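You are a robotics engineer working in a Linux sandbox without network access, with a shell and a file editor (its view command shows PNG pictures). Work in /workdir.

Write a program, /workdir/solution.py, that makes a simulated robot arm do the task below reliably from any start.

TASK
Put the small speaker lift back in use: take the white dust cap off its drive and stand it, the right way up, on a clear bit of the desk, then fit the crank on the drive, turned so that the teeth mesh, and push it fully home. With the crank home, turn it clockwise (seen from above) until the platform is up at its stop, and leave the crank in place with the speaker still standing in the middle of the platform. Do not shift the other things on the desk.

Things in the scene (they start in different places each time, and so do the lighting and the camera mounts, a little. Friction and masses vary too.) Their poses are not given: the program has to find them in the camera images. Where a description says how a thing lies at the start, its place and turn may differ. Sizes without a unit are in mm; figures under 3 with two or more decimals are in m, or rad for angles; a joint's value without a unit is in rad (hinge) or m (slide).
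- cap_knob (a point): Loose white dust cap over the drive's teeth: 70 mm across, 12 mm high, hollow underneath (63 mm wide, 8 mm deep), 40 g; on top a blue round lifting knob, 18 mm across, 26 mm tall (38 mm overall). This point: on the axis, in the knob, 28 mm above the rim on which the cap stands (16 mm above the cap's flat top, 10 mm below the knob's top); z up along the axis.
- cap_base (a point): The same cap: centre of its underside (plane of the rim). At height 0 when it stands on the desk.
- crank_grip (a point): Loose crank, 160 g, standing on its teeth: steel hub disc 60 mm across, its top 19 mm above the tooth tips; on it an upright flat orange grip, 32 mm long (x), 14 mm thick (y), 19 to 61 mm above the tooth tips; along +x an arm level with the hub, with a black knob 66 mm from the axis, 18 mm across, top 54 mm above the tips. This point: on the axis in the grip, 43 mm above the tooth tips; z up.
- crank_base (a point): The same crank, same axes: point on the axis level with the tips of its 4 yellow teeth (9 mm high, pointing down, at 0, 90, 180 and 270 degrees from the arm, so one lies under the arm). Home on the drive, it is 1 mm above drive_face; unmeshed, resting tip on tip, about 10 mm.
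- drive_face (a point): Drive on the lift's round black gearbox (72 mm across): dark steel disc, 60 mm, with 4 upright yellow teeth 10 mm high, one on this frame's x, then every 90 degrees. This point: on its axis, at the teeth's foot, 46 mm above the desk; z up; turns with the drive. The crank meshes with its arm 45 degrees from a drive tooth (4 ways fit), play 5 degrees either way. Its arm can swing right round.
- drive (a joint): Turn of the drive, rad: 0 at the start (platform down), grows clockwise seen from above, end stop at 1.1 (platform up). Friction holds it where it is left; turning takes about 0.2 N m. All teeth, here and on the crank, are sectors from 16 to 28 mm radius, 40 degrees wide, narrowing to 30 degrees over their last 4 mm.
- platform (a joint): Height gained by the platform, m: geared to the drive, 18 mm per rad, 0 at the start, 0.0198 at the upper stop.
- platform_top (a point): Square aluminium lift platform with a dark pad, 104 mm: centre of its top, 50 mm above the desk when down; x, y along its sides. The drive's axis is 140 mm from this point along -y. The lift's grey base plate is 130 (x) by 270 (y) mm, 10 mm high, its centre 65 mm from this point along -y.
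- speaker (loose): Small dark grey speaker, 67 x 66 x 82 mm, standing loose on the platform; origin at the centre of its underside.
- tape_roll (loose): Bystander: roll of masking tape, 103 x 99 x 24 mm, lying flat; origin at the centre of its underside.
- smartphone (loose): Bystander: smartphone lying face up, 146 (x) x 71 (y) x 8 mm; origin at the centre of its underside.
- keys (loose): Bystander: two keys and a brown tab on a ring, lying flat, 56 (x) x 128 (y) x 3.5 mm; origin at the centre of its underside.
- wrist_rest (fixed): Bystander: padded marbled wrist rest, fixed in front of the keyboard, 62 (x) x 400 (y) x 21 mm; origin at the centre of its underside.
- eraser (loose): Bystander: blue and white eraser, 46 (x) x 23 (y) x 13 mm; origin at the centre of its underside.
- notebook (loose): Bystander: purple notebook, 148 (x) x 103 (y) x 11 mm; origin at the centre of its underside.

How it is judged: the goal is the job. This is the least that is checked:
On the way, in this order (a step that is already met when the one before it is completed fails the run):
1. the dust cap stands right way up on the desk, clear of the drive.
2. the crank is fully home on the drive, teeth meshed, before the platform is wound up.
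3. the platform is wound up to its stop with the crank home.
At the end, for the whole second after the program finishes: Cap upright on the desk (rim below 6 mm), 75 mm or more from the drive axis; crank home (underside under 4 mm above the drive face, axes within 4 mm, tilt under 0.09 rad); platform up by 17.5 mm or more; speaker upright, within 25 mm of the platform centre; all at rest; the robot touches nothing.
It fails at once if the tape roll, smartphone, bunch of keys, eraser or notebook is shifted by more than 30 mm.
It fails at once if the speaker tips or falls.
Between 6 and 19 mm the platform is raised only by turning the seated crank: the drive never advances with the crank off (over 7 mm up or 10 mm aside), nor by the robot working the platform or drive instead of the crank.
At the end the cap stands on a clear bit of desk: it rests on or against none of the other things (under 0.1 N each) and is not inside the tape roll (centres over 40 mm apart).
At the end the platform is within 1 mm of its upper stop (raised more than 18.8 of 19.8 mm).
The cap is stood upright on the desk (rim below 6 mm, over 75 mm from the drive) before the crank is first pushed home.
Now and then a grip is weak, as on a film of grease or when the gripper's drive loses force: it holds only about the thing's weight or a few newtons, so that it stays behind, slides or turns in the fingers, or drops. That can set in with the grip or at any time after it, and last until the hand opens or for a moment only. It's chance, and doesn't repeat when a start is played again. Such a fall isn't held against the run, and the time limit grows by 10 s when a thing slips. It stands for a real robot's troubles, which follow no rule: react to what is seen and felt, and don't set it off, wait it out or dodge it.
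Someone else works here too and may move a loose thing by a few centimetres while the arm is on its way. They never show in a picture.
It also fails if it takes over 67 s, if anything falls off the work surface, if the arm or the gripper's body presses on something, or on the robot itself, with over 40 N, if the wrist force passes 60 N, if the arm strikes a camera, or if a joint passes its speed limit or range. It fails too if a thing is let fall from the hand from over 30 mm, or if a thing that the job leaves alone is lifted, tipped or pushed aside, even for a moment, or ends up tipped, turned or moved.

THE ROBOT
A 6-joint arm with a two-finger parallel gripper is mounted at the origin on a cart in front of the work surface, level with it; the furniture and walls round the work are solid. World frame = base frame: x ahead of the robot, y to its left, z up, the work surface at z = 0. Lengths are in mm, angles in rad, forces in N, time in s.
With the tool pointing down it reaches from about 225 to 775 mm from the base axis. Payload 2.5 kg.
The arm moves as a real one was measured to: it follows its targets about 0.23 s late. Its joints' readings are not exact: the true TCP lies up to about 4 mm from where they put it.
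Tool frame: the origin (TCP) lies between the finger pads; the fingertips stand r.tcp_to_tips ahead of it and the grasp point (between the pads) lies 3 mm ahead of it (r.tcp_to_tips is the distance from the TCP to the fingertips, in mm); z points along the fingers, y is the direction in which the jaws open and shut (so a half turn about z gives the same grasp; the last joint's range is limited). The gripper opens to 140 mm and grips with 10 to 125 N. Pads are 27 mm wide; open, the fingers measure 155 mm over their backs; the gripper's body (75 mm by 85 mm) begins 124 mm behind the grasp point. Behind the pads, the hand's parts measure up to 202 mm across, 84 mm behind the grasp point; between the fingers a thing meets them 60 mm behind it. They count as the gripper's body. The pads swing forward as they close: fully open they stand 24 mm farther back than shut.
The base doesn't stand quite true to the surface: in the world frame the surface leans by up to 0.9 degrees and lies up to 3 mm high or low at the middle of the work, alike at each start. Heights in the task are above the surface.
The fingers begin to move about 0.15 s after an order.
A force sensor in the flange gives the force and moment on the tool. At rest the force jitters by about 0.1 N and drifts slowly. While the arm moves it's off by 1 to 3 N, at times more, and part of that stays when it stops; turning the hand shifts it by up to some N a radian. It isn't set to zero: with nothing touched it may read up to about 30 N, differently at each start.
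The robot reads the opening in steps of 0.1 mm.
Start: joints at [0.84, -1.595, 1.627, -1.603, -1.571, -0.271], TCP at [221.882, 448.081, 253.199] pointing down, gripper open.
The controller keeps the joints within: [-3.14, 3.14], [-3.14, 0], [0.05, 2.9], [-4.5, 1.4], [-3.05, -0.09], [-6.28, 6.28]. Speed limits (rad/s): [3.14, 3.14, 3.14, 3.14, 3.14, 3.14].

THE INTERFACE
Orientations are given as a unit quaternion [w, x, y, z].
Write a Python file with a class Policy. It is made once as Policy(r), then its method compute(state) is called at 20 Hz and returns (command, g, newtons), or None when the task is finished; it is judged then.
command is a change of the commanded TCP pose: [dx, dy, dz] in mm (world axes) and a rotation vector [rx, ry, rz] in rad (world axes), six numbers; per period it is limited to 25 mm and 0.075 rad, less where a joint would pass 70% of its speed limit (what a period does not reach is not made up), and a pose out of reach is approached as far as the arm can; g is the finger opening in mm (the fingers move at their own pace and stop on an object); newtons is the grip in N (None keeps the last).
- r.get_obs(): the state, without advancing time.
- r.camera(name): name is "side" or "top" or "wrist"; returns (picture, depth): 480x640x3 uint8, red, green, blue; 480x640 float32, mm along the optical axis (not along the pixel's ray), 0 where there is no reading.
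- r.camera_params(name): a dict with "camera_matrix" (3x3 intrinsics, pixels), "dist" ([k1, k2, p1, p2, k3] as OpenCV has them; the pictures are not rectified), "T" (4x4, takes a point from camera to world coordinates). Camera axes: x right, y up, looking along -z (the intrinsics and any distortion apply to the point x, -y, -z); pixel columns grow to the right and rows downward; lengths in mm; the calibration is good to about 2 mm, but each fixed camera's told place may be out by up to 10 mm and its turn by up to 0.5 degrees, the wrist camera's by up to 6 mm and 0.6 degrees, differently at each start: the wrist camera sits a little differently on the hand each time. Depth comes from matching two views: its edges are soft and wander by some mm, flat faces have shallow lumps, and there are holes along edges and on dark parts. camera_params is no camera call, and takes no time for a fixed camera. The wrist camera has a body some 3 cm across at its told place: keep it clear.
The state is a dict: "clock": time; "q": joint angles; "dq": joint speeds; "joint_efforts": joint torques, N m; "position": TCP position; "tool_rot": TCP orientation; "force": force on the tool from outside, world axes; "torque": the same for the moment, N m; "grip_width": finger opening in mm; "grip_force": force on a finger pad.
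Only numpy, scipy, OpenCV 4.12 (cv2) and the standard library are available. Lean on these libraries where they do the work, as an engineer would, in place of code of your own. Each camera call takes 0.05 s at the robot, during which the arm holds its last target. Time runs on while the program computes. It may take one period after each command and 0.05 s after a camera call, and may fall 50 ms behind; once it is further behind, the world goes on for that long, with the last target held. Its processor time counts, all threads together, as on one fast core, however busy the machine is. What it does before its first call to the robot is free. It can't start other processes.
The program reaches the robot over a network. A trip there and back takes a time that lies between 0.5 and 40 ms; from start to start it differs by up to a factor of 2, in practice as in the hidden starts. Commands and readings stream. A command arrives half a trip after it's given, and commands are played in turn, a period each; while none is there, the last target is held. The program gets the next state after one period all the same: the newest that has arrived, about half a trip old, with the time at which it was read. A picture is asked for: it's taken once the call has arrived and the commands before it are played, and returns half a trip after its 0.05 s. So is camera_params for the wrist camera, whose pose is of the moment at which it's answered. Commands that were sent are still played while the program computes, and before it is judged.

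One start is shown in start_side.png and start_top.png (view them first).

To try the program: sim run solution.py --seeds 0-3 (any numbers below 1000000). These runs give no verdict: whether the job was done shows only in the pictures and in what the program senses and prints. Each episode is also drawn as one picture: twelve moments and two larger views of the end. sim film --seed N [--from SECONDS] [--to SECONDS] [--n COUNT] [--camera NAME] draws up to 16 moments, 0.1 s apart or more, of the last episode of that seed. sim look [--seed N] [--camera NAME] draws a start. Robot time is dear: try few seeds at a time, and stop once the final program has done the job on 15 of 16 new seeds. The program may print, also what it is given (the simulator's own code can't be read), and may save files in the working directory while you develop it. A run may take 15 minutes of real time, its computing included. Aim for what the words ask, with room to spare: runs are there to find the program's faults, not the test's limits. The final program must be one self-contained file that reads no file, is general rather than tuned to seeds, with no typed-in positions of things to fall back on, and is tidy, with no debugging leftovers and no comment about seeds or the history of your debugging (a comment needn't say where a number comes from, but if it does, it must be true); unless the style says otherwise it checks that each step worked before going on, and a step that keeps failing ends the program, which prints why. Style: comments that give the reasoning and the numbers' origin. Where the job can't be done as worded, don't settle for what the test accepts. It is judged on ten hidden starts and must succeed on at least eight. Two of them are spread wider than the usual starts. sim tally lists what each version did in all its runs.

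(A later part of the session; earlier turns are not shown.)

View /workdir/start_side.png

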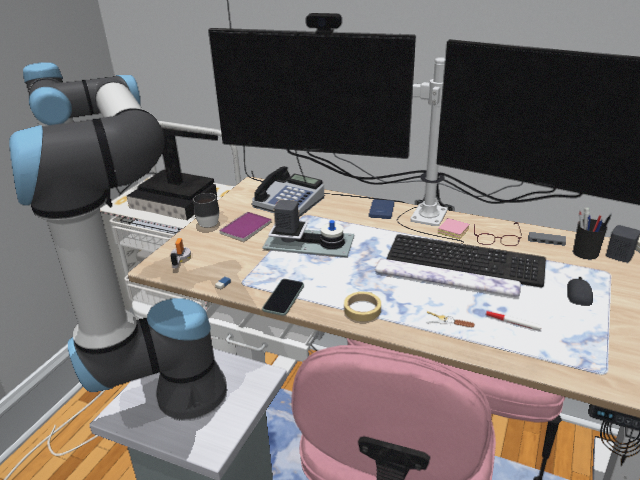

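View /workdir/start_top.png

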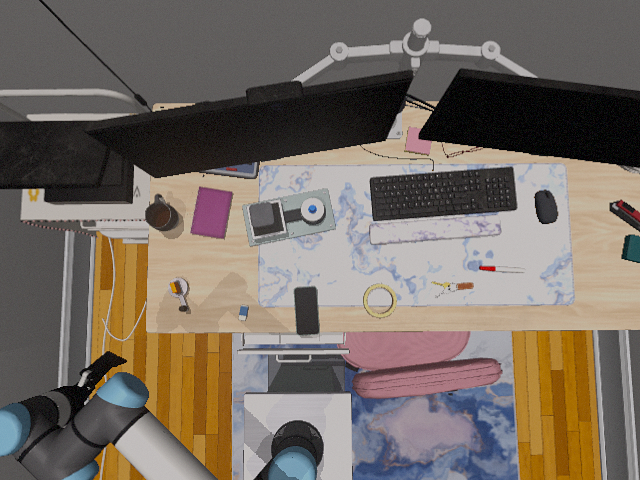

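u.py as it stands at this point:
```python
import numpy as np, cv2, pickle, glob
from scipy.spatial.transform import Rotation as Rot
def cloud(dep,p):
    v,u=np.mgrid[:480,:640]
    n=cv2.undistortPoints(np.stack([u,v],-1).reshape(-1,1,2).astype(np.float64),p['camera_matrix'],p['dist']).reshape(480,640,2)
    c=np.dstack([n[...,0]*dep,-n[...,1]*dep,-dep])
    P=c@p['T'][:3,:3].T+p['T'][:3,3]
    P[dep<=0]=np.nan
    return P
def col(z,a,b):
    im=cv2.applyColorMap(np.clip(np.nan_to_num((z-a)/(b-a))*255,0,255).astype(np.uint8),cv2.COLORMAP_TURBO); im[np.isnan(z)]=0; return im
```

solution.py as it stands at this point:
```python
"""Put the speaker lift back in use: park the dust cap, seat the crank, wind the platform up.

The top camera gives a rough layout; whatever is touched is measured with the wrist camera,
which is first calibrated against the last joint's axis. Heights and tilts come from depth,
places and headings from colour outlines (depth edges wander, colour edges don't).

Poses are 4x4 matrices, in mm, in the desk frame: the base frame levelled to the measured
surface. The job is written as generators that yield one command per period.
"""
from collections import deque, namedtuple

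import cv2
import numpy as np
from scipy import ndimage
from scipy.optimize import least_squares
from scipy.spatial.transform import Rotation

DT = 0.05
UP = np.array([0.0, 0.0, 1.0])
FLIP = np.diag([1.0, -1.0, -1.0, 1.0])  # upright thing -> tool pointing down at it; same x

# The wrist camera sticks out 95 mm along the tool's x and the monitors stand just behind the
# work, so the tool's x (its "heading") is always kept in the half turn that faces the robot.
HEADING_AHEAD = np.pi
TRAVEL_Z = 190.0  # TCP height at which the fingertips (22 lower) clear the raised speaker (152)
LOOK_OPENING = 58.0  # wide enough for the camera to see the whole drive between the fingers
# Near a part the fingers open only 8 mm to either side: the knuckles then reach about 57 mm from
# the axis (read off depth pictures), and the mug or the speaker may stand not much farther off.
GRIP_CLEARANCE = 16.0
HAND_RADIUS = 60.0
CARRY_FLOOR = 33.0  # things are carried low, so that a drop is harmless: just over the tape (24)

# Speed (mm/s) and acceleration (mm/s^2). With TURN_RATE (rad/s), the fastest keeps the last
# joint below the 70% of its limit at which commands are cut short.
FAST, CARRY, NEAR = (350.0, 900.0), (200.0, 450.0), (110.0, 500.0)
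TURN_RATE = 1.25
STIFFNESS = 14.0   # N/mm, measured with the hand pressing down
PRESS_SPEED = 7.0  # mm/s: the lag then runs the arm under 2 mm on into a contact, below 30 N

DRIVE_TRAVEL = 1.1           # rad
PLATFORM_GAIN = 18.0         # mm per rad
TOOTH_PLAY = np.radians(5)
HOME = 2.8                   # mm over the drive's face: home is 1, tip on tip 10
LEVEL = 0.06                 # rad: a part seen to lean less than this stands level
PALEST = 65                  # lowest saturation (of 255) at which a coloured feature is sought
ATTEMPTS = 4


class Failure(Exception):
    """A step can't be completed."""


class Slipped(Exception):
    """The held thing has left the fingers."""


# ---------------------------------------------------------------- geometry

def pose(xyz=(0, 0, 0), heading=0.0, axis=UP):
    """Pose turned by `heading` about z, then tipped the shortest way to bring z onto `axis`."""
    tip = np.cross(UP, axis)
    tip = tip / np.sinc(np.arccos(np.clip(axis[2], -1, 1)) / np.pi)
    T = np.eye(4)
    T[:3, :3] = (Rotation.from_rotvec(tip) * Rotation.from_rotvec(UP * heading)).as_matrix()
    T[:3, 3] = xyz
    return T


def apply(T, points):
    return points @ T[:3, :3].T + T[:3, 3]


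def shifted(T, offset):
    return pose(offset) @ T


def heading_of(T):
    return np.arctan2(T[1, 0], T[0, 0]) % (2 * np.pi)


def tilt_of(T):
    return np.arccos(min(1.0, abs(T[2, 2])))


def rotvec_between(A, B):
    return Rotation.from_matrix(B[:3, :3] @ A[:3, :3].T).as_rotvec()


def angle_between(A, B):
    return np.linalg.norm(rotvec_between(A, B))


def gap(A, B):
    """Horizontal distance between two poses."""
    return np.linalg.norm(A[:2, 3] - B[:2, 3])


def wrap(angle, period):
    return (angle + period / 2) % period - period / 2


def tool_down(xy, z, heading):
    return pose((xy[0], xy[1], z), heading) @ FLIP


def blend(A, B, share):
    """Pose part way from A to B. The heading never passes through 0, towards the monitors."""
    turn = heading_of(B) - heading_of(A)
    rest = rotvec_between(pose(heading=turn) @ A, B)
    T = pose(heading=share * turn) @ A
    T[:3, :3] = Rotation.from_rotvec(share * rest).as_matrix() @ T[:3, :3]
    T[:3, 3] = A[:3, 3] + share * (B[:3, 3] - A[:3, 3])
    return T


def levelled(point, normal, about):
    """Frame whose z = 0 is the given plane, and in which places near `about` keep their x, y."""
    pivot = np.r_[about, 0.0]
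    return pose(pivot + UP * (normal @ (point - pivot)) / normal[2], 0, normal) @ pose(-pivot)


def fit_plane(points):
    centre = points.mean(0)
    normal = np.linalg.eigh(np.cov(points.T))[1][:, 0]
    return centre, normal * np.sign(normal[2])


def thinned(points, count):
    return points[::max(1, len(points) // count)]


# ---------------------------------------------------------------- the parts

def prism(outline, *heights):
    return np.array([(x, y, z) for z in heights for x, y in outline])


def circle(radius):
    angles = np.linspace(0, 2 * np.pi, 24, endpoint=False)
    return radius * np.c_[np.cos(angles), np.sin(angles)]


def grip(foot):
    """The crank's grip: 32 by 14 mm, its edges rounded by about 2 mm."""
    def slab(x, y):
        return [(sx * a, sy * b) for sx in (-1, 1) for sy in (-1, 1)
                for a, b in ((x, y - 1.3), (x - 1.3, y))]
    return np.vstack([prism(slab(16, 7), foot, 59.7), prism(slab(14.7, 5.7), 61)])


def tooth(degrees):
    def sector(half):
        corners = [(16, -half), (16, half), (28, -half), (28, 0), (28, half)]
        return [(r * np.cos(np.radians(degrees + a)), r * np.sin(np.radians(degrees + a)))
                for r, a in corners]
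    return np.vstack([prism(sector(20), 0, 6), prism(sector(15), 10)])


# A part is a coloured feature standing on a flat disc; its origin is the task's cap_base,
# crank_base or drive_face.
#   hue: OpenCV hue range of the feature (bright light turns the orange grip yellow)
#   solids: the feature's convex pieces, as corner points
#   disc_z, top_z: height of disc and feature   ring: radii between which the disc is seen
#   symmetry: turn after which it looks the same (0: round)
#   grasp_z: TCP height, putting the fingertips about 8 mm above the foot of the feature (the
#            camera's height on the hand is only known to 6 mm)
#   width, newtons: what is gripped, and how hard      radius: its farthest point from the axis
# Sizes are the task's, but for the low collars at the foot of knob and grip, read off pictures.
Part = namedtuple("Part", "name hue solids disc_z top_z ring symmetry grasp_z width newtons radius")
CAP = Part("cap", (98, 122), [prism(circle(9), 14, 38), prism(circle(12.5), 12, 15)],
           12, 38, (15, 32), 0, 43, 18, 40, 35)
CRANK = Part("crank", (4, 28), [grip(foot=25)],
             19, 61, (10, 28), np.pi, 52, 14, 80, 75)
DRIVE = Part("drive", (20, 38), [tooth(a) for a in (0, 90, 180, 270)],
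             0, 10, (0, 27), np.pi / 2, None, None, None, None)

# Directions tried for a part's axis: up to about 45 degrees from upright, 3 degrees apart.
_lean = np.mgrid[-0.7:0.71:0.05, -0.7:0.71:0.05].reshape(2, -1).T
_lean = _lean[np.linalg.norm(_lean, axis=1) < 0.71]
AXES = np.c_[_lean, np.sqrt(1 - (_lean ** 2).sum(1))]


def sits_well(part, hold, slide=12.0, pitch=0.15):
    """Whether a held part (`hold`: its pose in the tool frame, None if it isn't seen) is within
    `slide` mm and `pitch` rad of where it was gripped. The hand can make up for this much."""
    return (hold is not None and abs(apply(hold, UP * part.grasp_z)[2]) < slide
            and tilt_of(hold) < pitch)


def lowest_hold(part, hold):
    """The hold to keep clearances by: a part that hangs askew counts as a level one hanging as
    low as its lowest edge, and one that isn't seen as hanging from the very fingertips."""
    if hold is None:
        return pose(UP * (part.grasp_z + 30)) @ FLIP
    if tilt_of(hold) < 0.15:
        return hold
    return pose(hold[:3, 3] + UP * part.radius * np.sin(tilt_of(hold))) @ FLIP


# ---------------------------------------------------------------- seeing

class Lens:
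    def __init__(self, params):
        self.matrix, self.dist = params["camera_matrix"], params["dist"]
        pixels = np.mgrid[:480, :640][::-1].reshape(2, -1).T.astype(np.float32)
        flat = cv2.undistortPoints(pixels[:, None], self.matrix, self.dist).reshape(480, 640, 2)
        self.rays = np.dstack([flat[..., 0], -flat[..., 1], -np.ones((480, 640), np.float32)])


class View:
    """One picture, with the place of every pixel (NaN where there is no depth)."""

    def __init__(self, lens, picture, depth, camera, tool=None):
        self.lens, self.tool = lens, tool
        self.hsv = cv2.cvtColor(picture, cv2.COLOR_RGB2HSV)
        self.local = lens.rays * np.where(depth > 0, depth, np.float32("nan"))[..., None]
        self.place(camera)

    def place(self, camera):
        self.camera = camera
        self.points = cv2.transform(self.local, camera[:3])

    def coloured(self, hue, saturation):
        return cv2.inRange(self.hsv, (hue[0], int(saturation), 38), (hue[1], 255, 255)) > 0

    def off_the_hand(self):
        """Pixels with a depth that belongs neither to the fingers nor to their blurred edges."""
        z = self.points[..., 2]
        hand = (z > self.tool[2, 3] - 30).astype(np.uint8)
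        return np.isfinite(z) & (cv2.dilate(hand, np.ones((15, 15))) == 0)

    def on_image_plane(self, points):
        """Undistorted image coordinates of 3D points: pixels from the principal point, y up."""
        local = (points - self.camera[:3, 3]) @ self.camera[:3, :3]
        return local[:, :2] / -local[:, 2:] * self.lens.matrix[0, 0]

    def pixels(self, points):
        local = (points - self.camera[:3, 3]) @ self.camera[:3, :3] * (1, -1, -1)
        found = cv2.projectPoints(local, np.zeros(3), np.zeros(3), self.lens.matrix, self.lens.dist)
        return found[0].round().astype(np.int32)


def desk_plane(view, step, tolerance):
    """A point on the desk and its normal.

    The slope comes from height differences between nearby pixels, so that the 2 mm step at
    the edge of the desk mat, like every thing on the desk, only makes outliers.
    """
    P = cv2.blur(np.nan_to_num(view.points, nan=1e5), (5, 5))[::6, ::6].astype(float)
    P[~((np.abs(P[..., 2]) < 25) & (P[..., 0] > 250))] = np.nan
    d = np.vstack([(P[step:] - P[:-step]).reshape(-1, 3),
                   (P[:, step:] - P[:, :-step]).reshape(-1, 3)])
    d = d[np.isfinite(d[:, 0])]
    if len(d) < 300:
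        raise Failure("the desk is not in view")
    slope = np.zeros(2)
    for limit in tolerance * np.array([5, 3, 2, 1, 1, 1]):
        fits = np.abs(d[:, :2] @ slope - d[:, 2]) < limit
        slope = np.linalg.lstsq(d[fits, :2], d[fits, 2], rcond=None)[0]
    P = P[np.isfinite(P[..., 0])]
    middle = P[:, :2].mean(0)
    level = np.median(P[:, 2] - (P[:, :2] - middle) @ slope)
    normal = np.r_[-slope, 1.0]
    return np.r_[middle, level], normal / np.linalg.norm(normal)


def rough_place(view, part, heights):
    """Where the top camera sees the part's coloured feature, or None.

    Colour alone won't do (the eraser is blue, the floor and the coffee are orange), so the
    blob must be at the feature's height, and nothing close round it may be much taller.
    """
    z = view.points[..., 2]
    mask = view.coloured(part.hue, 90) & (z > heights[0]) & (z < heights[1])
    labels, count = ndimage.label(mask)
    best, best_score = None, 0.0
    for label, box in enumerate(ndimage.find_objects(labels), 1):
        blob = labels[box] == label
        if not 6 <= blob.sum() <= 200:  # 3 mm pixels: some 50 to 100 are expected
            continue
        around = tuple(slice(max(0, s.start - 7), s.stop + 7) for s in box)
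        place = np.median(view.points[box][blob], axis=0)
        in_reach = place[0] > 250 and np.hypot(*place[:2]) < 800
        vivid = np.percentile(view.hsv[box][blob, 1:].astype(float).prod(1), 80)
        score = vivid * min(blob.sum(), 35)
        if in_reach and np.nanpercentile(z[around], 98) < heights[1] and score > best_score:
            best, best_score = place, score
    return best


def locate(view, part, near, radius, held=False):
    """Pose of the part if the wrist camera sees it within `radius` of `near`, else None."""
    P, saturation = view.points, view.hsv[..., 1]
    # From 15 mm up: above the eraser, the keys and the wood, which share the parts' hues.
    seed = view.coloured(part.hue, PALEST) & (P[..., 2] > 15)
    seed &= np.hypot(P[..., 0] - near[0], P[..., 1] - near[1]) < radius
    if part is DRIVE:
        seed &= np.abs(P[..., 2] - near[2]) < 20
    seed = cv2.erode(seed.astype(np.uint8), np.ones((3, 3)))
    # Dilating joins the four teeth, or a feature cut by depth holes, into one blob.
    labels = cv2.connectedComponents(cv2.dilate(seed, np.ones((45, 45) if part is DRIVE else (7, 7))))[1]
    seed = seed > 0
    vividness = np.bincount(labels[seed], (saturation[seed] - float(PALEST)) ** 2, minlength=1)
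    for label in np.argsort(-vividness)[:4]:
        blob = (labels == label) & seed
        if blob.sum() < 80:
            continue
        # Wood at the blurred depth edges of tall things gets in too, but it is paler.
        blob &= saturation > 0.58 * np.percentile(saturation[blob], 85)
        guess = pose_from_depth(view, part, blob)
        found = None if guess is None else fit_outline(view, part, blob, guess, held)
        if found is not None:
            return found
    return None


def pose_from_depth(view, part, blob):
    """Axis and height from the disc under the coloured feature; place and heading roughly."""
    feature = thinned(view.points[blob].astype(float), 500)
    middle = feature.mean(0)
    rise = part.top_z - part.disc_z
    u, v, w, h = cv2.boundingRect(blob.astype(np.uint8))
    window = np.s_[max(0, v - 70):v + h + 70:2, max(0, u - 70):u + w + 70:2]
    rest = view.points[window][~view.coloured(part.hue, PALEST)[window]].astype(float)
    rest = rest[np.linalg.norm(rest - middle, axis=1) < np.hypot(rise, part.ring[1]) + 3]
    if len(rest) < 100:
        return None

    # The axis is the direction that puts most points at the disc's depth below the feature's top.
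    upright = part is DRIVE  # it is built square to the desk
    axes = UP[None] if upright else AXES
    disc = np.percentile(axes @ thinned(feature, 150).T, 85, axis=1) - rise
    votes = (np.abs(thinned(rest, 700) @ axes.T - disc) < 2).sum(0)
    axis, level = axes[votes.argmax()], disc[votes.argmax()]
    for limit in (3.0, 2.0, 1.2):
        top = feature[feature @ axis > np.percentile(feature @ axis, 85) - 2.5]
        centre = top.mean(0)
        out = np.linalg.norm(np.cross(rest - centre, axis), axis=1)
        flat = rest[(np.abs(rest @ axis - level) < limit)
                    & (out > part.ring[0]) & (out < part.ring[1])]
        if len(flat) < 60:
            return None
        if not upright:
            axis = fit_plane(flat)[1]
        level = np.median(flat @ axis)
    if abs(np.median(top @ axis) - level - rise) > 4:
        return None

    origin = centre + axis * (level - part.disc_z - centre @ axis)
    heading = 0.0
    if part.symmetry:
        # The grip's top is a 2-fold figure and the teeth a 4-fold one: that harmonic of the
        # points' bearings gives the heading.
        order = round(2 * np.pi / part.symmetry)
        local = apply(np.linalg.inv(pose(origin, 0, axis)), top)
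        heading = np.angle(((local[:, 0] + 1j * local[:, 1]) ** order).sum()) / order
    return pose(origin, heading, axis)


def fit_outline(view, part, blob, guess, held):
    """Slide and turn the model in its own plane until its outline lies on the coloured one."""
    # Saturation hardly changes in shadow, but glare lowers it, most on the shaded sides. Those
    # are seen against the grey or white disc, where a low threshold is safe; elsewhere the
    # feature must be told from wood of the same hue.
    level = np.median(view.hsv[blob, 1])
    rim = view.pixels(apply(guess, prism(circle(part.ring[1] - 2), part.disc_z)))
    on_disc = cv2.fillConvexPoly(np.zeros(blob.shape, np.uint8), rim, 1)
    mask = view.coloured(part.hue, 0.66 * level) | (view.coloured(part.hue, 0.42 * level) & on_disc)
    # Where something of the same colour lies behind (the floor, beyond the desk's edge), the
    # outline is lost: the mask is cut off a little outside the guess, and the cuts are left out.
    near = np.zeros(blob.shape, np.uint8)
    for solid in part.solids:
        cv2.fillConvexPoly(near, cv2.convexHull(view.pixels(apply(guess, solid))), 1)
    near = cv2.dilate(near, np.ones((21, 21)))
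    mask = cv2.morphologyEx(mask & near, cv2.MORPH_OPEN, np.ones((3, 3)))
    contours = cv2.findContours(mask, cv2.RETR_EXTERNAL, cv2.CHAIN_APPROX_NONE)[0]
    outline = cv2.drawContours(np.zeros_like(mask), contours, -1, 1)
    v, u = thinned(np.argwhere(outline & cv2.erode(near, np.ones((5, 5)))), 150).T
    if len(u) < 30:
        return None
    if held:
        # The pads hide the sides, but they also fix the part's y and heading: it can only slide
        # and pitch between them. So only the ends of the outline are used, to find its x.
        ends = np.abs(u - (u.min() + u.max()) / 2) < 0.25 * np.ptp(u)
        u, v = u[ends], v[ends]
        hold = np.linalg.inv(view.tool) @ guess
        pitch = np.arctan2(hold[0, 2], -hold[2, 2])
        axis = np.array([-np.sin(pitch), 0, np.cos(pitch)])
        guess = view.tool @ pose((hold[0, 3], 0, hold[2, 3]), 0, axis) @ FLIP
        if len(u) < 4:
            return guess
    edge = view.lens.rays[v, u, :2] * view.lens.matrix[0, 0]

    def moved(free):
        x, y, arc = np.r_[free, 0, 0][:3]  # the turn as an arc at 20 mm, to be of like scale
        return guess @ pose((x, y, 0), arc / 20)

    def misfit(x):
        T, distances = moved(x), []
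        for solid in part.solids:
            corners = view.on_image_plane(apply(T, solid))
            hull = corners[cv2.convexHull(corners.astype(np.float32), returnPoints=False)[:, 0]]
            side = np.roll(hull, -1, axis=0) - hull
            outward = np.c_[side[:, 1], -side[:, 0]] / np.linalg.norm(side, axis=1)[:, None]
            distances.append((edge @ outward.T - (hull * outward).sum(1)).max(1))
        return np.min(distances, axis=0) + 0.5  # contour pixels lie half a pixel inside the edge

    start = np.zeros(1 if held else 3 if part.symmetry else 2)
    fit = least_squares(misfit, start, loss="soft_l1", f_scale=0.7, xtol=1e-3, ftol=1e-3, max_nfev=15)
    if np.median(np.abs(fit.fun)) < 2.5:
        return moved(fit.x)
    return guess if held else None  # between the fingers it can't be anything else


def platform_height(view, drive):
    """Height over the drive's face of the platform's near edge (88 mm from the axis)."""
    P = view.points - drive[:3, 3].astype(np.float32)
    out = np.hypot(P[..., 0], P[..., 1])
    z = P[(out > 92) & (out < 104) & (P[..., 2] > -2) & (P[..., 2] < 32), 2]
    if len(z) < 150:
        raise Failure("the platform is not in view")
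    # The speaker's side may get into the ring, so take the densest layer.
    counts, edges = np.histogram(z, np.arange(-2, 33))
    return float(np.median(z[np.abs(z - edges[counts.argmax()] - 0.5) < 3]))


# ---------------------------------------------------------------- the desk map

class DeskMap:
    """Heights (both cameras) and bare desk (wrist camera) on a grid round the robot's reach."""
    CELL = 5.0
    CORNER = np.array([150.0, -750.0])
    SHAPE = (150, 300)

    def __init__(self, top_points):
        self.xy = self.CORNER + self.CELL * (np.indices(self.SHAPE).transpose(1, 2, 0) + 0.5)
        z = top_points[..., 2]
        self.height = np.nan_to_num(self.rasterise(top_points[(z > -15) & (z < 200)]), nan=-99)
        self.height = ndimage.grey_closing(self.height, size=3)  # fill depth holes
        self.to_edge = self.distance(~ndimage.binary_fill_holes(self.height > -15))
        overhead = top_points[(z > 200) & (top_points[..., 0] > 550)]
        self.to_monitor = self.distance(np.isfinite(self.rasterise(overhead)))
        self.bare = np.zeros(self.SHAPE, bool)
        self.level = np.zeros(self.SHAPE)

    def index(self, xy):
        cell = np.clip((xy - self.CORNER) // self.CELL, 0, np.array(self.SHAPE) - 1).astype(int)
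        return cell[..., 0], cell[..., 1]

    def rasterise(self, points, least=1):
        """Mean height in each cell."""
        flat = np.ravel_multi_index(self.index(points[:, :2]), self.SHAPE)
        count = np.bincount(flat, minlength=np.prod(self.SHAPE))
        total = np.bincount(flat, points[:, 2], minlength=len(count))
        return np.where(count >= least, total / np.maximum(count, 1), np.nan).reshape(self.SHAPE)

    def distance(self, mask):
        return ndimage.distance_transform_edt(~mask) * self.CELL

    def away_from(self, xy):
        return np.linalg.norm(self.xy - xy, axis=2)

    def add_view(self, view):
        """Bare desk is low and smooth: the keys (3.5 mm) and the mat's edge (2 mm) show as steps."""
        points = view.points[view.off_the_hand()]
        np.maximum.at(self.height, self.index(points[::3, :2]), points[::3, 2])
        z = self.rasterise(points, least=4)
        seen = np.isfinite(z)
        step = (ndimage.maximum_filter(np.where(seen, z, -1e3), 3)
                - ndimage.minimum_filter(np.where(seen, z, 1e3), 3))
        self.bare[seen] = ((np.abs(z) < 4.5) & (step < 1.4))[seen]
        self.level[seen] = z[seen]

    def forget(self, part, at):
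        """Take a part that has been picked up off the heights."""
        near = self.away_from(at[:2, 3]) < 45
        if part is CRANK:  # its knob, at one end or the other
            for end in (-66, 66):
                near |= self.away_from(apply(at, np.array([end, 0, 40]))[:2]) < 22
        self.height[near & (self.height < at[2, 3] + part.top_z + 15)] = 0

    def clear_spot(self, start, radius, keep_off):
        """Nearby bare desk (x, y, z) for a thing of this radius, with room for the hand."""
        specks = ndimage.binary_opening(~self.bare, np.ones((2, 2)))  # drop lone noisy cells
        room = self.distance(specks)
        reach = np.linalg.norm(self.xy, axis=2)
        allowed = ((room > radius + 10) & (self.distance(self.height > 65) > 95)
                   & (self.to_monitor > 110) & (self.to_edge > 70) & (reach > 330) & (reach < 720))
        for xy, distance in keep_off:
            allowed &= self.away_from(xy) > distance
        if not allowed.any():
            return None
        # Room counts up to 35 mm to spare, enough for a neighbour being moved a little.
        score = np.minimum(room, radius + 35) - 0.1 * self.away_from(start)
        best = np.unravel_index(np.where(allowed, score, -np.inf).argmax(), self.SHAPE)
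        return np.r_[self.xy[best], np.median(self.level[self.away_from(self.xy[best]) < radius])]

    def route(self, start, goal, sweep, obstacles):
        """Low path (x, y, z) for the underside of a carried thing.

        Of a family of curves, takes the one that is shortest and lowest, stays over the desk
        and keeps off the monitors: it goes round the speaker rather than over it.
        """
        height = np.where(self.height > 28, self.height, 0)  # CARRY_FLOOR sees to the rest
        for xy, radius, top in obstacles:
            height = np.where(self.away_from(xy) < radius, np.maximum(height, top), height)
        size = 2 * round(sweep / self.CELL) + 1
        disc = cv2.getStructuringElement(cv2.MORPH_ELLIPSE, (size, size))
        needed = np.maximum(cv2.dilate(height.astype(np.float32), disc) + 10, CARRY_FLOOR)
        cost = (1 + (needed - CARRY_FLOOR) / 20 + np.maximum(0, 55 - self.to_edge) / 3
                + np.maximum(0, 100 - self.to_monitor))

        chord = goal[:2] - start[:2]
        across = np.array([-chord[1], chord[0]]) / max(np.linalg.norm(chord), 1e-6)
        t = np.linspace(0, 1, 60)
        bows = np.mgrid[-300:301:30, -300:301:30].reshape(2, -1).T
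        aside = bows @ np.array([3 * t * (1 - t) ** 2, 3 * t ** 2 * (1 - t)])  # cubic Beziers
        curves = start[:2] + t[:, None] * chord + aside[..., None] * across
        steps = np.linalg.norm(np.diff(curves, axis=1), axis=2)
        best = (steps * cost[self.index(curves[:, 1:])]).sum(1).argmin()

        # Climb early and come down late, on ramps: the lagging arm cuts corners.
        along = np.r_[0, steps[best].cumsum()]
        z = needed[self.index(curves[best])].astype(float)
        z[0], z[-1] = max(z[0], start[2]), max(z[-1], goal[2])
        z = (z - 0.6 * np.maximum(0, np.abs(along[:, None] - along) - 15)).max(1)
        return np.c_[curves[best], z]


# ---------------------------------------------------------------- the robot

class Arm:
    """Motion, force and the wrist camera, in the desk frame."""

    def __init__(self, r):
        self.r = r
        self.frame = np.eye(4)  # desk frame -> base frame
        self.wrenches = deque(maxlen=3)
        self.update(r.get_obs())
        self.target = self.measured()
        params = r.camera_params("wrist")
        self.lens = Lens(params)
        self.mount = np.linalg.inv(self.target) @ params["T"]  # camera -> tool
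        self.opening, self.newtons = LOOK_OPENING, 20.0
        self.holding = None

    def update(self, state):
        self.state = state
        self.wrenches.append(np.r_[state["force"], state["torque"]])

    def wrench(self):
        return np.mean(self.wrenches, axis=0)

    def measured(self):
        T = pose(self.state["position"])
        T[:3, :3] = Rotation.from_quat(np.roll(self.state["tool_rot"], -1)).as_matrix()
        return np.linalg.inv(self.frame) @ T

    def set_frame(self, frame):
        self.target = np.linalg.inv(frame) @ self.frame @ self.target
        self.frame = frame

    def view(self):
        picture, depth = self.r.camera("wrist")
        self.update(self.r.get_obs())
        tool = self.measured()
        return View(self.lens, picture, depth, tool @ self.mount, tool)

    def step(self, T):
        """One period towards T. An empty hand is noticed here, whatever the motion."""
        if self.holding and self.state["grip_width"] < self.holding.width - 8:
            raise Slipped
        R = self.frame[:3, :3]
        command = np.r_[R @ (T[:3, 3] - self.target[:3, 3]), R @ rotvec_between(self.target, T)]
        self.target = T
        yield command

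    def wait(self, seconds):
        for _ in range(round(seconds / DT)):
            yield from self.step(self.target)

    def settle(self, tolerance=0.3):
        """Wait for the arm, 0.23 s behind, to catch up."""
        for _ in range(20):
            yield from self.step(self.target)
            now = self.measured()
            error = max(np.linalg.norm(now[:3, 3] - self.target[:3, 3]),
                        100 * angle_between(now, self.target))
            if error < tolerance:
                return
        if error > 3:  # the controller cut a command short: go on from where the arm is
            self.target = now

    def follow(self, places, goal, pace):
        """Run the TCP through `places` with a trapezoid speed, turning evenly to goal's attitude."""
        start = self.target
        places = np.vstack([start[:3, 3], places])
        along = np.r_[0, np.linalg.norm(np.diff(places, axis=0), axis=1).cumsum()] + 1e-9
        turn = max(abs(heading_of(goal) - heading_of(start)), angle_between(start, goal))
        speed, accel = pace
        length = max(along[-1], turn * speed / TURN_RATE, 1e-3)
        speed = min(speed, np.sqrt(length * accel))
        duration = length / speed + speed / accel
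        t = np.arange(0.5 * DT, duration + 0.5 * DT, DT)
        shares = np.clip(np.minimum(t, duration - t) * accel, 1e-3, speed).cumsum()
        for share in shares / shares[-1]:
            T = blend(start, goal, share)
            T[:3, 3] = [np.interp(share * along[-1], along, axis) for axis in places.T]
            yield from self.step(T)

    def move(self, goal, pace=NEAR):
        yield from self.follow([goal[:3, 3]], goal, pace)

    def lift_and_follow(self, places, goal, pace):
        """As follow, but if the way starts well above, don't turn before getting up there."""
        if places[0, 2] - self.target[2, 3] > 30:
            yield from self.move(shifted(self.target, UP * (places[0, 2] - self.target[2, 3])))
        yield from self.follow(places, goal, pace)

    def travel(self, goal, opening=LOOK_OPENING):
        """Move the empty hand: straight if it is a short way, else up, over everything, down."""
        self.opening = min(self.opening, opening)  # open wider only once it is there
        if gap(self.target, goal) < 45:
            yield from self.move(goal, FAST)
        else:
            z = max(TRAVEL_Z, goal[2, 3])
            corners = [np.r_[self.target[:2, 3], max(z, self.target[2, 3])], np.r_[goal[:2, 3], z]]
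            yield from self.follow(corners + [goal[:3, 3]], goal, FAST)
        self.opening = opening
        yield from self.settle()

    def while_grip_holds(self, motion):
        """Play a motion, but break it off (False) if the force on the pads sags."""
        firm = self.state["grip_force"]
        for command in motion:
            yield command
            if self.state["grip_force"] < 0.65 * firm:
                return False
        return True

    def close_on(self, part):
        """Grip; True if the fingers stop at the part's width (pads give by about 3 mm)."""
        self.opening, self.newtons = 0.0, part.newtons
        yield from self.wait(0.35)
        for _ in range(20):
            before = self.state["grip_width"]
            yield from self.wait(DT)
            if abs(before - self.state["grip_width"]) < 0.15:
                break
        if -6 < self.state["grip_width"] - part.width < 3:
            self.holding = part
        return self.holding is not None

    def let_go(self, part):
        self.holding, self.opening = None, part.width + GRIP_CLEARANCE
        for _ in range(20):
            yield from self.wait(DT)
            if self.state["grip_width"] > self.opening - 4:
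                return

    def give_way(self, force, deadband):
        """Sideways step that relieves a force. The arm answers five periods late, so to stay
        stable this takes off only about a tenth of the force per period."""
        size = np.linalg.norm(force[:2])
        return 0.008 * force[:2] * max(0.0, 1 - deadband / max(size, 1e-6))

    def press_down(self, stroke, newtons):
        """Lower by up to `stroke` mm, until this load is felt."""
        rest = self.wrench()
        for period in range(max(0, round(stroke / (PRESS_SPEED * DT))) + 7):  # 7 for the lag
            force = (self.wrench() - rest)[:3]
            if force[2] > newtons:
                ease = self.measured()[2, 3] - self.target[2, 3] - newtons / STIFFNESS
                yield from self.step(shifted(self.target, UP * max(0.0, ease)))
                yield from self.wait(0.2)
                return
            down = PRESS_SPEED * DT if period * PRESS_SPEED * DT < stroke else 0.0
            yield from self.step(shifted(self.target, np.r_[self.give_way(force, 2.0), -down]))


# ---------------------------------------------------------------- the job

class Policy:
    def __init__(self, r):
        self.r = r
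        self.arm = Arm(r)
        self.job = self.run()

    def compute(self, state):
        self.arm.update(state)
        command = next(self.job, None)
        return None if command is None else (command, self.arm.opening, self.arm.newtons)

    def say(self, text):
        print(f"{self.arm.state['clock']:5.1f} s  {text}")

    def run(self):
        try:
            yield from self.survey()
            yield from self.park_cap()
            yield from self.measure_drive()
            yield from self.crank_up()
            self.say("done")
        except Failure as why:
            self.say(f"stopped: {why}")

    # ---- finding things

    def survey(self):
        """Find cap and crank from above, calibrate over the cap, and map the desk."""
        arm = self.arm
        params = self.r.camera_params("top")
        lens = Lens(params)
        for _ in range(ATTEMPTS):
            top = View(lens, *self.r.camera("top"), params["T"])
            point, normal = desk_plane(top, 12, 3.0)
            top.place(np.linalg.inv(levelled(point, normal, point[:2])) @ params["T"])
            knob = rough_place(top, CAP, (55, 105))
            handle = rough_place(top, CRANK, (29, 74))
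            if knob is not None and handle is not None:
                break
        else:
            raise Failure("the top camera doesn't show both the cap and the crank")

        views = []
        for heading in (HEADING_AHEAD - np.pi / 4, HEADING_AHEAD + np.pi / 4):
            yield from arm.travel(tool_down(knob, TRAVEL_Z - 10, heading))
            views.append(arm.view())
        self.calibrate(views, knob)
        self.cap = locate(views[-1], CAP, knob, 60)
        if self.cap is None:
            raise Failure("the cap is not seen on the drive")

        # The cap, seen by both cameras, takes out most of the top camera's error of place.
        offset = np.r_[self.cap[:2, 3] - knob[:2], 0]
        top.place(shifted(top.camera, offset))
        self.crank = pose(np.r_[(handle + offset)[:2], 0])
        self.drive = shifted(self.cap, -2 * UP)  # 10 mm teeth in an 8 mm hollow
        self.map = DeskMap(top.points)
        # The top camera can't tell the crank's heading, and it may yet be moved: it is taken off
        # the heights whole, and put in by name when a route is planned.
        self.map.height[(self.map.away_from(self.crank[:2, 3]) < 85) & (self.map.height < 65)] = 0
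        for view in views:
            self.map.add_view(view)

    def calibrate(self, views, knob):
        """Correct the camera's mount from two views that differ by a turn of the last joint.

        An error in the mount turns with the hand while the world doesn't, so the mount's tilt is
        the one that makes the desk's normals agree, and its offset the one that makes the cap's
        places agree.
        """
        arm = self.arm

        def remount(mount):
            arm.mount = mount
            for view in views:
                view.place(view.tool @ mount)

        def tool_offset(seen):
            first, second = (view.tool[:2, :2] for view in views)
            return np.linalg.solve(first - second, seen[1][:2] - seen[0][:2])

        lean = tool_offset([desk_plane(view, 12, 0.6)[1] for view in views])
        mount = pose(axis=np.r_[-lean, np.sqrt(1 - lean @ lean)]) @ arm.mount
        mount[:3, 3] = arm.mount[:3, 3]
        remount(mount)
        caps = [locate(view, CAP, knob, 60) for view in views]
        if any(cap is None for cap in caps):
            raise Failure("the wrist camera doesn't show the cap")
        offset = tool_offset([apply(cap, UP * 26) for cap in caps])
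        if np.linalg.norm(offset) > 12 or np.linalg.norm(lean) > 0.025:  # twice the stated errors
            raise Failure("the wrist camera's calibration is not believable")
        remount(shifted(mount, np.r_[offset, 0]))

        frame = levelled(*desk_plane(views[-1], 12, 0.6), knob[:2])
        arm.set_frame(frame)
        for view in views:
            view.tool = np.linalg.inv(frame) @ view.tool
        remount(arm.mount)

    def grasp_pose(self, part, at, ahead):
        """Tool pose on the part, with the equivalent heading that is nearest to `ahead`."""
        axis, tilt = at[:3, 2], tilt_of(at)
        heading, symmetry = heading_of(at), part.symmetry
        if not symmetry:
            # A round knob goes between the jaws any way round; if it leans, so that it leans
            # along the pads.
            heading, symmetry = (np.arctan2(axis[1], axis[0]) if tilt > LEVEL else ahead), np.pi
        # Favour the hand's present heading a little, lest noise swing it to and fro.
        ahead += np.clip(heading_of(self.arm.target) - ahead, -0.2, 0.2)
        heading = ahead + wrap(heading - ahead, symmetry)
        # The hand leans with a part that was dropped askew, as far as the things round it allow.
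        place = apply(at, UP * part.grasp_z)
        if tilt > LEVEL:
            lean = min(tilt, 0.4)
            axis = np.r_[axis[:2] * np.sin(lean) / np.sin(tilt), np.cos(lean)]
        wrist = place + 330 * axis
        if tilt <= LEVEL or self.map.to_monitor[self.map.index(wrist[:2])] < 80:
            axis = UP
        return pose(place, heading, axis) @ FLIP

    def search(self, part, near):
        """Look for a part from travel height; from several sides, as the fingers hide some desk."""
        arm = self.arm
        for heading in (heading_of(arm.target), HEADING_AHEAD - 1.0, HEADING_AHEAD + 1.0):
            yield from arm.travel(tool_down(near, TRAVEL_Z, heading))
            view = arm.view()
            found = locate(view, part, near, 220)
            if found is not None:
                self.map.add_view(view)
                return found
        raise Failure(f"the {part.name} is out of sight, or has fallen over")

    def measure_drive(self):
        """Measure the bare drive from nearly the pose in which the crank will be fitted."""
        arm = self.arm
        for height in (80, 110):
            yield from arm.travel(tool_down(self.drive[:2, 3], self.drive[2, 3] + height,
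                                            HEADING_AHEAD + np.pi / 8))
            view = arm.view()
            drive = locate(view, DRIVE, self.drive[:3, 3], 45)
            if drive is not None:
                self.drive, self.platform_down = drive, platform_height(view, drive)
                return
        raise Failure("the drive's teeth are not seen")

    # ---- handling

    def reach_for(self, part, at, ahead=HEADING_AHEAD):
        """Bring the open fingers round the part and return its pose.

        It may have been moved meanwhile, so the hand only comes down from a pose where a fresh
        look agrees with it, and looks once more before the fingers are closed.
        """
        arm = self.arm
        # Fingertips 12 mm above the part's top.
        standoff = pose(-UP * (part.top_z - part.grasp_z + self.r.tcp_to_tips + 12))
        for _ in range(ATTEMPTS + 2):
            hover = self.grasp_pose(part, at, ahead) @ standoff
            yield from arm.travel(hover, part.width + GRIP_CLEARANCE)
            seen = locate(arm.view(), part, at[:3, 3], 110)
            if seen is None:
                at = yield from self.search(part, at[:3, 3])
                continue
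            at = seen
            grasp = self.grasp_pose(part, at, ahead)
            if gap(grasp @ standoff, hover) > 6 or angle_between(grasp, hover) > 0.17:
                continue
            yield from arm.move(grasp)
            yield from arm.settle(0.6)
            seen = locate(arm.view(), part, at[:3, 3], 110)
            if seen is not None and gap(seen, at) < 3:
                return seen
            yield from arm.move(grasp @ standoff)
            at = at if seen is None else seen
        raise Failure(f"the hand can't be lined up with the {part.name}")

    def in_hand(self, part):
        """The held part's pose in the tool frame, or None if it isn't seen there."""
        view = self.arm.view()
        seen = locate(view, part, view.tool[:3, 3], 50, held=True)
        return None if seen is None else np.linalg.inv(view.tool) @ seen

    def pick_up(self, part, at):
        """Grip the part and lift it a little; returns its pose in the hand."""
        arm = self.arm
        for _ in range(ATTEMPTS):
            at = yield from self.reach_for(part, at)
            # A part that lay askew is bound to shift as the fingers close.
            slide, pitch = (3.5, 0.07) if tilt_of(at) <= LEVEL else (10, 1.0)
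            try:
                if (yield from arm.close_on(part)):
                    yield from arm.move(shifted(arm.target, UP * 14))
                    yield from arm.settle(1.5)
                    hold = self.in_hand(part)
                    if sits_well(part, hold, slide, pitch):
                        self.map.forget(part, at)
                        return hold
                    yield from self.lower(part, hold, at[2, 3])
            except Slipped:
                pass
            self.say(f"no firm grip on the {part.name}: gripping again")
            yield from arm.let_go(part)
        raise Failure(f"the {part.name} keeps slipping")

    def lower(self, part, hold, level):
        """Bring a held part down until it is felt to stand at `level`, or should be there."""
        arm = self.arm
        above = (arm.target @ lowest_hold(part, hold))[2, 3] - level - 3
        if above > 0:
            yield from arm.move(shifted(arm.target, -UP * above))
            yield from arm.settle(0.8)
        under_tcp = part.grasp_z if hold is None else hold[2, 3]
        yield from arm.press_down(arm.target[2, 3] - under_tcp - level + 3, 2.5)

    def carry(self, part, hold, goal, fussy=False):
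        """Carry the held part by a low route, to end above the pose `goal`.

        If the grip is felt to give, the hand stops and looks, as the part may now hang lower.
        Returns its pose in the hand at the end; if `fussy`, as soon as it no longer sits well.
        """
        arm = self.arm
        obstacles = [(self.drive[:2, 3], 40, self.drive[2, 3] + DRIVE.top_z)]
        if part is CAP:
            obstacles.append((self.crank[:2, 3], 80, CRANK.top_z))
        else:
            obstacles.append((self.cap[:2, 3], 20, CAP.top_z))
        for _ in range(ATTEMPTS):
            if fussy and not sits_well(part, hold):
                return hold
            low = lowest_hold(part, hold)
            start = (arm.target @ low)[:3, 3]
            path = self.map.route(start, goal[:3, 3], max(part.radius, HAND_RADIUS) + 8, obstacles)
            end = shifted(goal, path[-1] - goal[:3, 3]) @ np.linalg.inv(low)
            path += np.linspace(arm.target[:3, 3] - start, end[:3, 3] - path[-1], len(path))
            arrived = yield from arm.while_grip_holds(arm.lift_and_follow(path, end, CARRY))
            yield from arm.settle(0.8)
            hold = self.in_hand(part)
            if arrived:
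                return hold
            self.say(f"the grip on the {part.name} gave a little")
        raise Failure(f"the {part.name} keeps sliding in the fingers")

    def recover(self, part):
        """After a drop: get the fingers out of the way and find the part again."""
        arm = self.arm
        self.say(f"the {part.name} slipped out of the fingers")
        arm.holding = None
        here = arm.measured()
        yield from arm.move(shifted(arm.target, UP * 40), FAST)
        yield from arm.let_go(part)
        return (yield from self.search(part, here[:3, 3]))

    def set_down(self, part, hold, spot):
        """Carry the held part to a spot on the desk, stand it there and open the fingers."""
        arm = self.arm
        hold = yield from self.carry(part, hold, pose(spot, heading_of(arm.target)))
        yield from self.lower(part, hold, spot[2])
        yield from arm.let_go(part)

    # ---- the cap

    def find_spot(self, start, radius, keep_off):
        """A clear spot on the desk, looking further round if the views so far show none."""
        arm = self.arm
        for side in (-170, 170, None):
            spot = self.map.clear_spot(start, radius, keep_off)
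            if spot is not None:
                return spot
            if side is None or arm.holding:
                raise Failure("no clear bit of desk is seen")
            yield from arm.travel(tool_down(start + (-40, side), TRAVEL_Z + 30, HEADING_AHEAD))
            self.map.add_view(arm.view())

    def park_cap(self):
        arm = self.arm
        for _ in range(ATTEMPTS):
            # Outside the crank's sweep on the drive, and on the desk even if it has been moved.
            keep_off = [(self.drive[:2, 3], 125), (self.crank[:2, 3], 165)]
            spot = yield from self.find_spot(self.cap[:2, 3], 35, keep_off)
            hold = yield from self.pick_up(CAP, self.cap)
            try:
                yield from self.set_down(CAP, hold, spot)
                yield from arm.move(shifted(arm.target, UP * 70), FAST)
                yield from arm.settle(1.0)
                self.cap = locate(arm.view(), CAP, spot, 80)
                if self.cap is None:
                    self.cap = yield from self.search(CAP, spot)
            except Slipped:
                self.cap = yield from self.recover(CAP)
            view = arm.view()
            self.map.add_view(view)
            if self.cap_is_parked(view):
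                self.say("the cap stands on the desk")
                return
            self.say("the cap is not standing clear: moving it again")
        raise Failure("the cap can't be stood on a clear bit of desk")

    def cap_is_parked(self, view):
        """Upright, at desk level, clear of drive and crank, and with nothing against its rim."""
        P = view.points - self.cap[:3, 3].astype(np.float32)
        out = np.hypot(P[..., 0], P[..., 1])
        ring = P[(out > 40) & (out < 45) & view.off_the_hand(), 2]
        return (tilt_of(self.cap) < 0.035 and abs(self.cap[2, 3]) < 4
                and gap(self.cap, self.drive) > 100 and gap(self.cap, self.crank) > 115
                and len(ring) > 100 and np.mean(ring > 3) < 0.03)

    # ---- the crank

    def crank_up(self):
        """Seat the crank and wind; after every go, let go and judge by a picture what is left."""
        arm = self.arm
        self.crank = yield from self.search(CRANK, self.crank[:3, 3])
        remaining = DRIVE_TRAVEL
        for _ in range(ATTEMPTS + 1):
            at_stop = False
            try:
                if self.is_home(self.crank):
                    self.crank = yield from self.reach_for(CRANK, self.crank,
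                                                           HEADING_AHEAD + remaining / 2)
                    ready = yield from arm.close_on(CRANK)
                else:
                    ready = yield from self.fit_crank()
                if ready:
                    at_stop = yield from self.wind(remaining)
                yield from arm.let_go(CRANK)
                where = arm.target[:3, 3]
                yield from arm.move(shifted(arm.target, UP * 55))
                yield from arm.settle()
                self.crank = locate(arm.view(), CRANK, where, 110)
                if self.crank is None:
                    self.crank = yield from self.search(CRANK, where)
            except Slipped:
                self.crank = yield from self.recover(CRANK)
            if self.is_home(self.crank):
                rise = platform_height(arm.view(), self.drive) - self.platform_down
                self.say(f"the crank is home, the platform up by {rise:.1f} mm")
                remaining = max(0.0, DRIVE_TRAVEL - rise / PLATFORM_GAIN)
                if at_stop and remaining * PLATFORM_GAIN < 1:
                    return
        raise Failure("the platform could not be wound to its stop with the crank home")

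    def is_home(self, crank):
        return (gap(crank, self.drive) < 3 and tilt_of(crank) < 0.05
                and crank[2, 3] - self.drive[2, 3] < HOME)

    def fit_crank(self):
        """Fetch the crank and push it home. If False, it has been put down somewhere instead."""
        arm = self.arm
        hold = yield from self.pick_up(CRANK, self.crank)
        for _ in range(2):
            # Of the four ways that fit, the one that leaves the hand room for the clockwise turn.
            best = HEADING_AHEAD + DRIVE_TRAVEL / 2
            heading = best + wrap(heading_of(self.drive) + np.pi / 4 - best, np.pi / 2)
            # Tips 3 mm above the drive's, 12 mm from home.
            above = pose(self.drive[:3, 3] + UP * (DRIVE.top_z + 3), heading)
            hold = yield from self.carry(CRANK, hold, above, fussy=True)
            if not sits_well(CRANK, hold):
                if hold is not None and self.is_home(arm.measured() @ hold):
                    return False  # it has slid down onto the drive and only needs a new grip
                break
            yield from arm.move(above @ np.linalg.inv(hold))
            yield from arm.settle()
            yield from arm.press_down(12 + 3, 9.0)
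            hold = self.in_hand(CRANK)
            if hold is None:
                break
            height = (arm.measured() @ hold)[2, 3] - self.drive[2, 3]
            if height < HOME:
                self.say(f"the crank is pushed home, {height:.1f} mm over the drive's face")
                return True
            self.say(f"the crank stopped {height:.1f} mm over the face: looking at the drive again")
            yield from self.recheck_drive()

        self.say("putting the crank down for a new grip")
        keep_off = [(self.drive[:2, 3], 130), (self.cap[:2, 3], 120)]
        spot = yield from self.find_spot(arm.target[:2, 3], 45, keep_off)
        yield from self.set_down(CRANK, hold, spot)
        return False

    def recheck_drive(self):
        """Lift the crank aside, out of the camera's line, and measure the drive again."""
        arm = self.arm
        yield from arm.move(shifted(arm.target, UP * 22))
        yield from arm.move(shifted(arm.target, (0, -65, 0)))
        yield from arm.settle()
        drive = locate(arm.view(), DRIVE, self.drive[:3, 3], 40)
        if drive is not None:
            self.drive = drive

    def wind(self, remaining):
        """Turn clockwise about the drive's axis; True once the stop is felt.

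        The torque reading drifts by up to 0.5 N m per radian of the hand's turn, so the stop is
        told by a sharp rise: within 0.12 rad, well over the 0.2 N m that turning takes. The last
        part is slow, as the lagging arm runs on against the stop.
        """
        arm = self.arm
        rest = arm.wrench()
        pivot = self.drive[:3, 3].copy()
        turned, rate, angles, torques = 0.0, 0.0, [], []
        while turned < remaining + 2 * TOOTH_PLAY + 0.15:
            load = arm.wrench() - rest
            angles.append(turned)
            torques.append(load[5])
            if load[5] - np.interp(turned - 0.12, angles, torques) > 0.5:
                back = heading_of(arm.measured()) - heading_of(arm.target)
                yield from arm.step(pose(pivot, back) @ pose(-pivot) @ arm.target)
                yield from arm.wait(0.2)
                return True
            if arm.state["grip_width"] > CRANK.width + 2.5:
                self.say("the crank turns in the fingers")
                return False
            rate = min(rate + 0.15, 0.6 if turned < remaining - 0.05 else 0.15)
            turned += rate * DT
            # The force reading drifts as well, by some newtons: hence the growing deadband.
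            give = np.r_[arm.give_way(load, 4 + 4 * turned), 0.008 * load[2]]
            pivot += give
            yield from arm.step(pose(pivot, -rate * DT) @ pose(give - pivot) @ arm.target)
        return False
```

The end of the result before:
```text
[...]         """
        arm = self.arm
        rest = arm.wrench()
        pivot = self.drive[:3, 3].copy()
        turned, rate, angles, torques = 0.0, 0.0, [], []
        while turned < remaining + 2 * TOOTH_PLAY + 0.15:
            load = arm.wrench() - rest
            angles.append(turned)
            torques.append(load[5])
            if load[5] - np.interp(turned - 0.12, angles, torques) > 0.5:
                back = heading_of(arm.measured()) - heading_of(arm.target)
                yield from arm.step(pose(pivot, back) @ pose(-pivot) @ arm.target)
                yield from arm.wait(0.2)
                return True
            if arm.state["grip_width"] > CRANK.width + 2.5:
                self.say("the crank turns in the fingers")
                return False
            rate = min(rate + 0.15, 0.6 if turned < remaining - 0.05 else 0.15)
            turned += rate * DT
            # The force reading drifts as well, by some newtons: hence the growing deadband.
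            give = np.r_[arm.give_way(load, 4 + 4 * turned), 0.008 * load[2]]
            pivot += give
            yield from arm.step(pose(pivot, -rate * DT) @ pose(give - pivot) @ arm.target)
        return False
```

```bash
cd /workdir; python3 - <<'E'
s=open('solution.py').read()
def rep(a,b,n=1):
    global s
    assert s.count(a)==n,(a,s.count(a))
    s=s.replace(a,b)
def between(a,b,new):
    global s
    i=s.index(a);j=s.index(b,i);s=s[:i]+new+s[j:]
rep("blob must be at the feature's height, and nothing close round it may be much taller.","blob must be at the feature's height; one with something taller close round it (the mug's\n    rim) counts for less.")
rep('''        if in_reach and np.nanpercentile(z[around], 98) < heights[1] and score > best_score:
''','''        if np.nanpercentile(z[around], 98) > heights[1]:
            score *= 0.5
        if in_reach and score > best_score:
''')
between("    def settle(self","    def follow(",'''    def settle(self, tolerance=0.3):
        """Wait for the arm, 0.23 s behind, to catch up."""
        goal = self.target
        for last_try in (False, True):
            for _ in range(20):
                yield from self.step(goal)
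                now = self.measured()
                off = np.linalg.norm(now[:3, 3] - goal[:3, 3])
                if max(off, 100 * angle_between(now, goal)) < tolerance:  # turn: at 100 mm out
                    return
            # Still off after a second: the controller cut a command short, and doesn't make up
            # for that. Count on from where the arm is.
            self.target = now
            if not last_try:
                yield from self.move(goal)

''')
rep("self.opening, self.newtons = LOOK_OPENING, 20.0","self.opening, self.newtons = self.state[\"grip_width\"], 20.0")
rep('''            yield from arm.travel(tool_down(knob, TRAVEL_Z - 10, heading))
''','''            # The top camera may be 20 mm out: open wider, lest a finger hide the knob.
            yield from arm.travel(tool_down(knob, TRAVEL_Z - 10, heading), LOOK_OPENING + 20)
''')
rep("(read off depth pictures), and the mug or the speaker may stand not much farther off.","(estimated from depth pictures), and the mug or speaker may stand little farther off.")
rep("HAND_RADIUS = 60.0\n","HAND_RADIUS = 60.0  # over the knuckles, with a part gripped\n")
rep('''"""Fetch the crank and push it home. If False, it has been put down somewhere instead."""''','''"""Fetch the crank and push it home. False if it needs a new grip first: it then stands
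        on the desk or on the drive."""''')
rep('''    labels = cv2.connectedComponents(cv2.dilate(seed, np.ones((45, 45) if part is DRIVE else (7, 7))))[1]
''','''    bridge = 45 if part is DRIVE else 7
    labels = cv2.connectedComponents(cv2.dilate(seed, np.ones((bridge, bridge))))[1]
''')
rep('''loss="soft_l1", f_scale=0.7, xtol=1e-3, ftol=1e-3, max_nfev=15)''','''loss="soft_l1", f_scale=0.7,
                        xtol=1e-3, ftol=1e-3, max_nfev=15)''')
rep("        specks = ndimage.binary_opening(~self.bare, np.ones((2, 2)))  # drop lone noisy cells\n        room = self.distance(specks)","        taken = ndimage.binary_opening(~self.bare, np.ones((2, 2)))  # without lone noisy cells\n        room = self.distance(taken)")
rep('''"""Bare desk is low and smooth: the keys (3.5 mm) and the mat's edge (2 mm) show as steps."""''','''"""Bare desk is low and smooth: the keys (3.5 mm) and the mat's edge (2) show as steps."""''')
rep("with a trapezoid speed, turning evenly to goal's attitude","at a trapezoid speed, turning evenly to the goal")
rep("            yield from arm.press_down(12 + 3, 9.0)\n","            yield from arm.press_down(12 + 3, 9.0)  # 3 mm to spare; 9 N is six times its weight\n")
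rep("        yield from arm.press_down(arm.target[2, 3] - under_tcp - level + 3, 2.5)\n","        # The force reading wanders by about 1 N on the way, so 2.5 N is a touch.\n        yield from arm.press_down(arm.target[2, 3] - under_tcp - level + 3, 2.5)\n")
rep("wrist = place + 330 * axis\n","wrist = place + 330 * axis  # about where the arm's bulky wrist is\n")
rep("    def cap_is_parked(self, view):\n        \"\"\"Upright, at desk level, clear of drive and crank, and with nothing against its rim.\"\"\"","    def cap_is_parked(self, view):\n        \"\"\"Upright, at desk level, clear of drive and crank, and with nothing near its rim.\"\"\"")
open('solution.py','w').write(s)
E
awk 'length>100{print FNR": "length}' solution.py
python3 - <<'E'
import sys;sys.path.insert(0,'/workdir')
from u import *
import solution as S
for f in sorted(glob.glob('/workdir/d/run*')):
    L=pickle.load(open(f,'rb'));p=L['pics'][0];P=L['top'];v=S.View(S.Lens(P),p[1],p[2].astype(np.float32)/20,P['T'])
    pt,n=S.desk_plane(v,12,3.);v.place(np.linalg.inv(S.levelled(pt,n,pt[:2]))@P['T'])
    c=[l[7] for l in L['loc'] if l[1]=='crank'][0]
    print(S.rough_place(v,S.CAP,(55,105)).round(),S.rough_place(v,S.CRANK,(29,74)).round(),c[:2,3].round())
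E
sim run solution.py --seeds 100-107 | grep -v -E "drawn|printed"
```

```text
[ 634. -105.   76.] [562. 422.  48.] [564. 423.]
[527.  27.  74.] [ 448. -230.   46.] [ 448. -220.]
[599. -94.  70.] [472. 360.  45.] [459. 363.]
[ 709. -119.   75.] [390. 212.  46.] [379. 219.]
[662.  12.  73.] [405. 398.  49.] [397. 431.]
[604. -77.  71.] [366. 351.  47.] [346. 369.]
[601. -48.  72.] [540. 346.  48.] [558. 337.]
[592. -12.  73.] [571. 399.  43.] [583. 414.]
[669.  -7.  67.] [380. 390.  44.] [400. 383.]
[ 690. -121.   74.] [ 548. -405.   48.] [ 540. -410.]
seed 100: ran (34.46 s, 0.23 s of it while the program computed)
  peaks (forces smoothed over 0.04 s; joint_speed as a share of its limit): {'wrist_N': 18.82, 'joint_speed': 0.49}
     14.0 s  the cap stands on the desk
     28.3 s  the crank is pushed home, 0.8 mm over the drive's face
     33.1 s  the crank is home, the platform up by 20.4 mm
     33.1 s  done
seed 101: ran (36.16 s, 0.62 s of it while the program computed)
  peaks (forces smoothed over 0.04 s; joint_speed as a share of its limit): {'wrist_N': 13.88, 'joint_speed': 0.43}
     14.5 s  the cap stands on the desk
     29.9 s  the crank is pushed home, 0.6 mm over the drive's face
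     34.9 s  the crank is home, the platform up by 19.9 mm
     34.9 s  done
seed 102: ran (34.81 s, 0.31 s of it while the program computed)
  peaks (forces smoothed over 0.04 s; joint_speed as a share of its limit): {'wrist_N': 18.52, 'joint_speed': 0.47}; upsets: ['crank was moved 26 mm at 1.2 s']
     14.0 s  the cap stands on the desk
     28.6 s  the crank is pushed home, 0.7 mm over the drive's face
     33.5 s  the crank is home, the platform up by 20.1 mm
     33.5 s  done
seed 103: ran (34.63 s, 0.2 s of it while the program computed)
  peaks (forces smoothed over 0.04 s; joint_speed as a share of its limit): {'wrist_N': 16.04, 'joint_speed': 0.44}; upsets: ['crank was moved 18 mm at 1.0 s']
     14.1 s  the cap stands on the desk
     28.5 s  the crank is pushed home, 0.8 mm over the drive's face
     33.3 s  the crank is home, the platform up by 19.9 mm
     33.3 s  done
seed 104: ran (35.27 s, 0.23 s of it while the program computed)
  peaks (forces smoothed over 0.04 s; joint_speed as a share of its limit): {'wrist_N': 16.58, 'joint_speed': 0.46}
     13.8 s  the cap stands on the desk
     29.1 s  the crank is pushed home, 0.6 mm over the drive's face
     34.0 s  the crank is home, the platform up by 20.4 mm
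     34.0 s  done
seed 105: ran (35.08 s, 0.12 s of it while the program computed)
  peaks (forces smoothed over 0.04 s; joint_speed as a share of its limit): {'wrist_N': 22.84, 'joint_speed': 0.44}; upsets: ['crank was moved 29 mm at 17.3 s']
     14.2 s  the cap stands on the desk
     28.9 s  the crank is pushed home, 0.5 mm over the drive's face
     33.8 s  the crank is home, the platform up by 19.8 mm
     33.8 s  done
seed 106: ran (33.3 s, 0.23 s of it while the program computed)
  peaks (forces smoothed over 0.04 s; joint_speed as a share of its limit): {'wrist_N': 14.61, 'joint_speed': 0.43}
     14.3 s  the cap stands on the desk
     27.1 s  the crank is pushed home, 0.7 mm over the drive's face
     32.0 s  the crank is home, the platform up by 19.9 mm
     32.0 s  done
seed 107: ran (35.11 s, 0.16 s of it while the program computed)
  peaks (forces smoothed over 0.04 s; joint_speed as a share of its limit): {'wrist_N': 15.37, 'joint_speed': 0.42}
     14.2 s  the cap stands on the desk
     28.9 s  the crank is pushed home, 0.4 mm over the drive's face
     33.8 s  the crank is home, the platform up by 19.9 mm
     33.8 s  done
8 run
```

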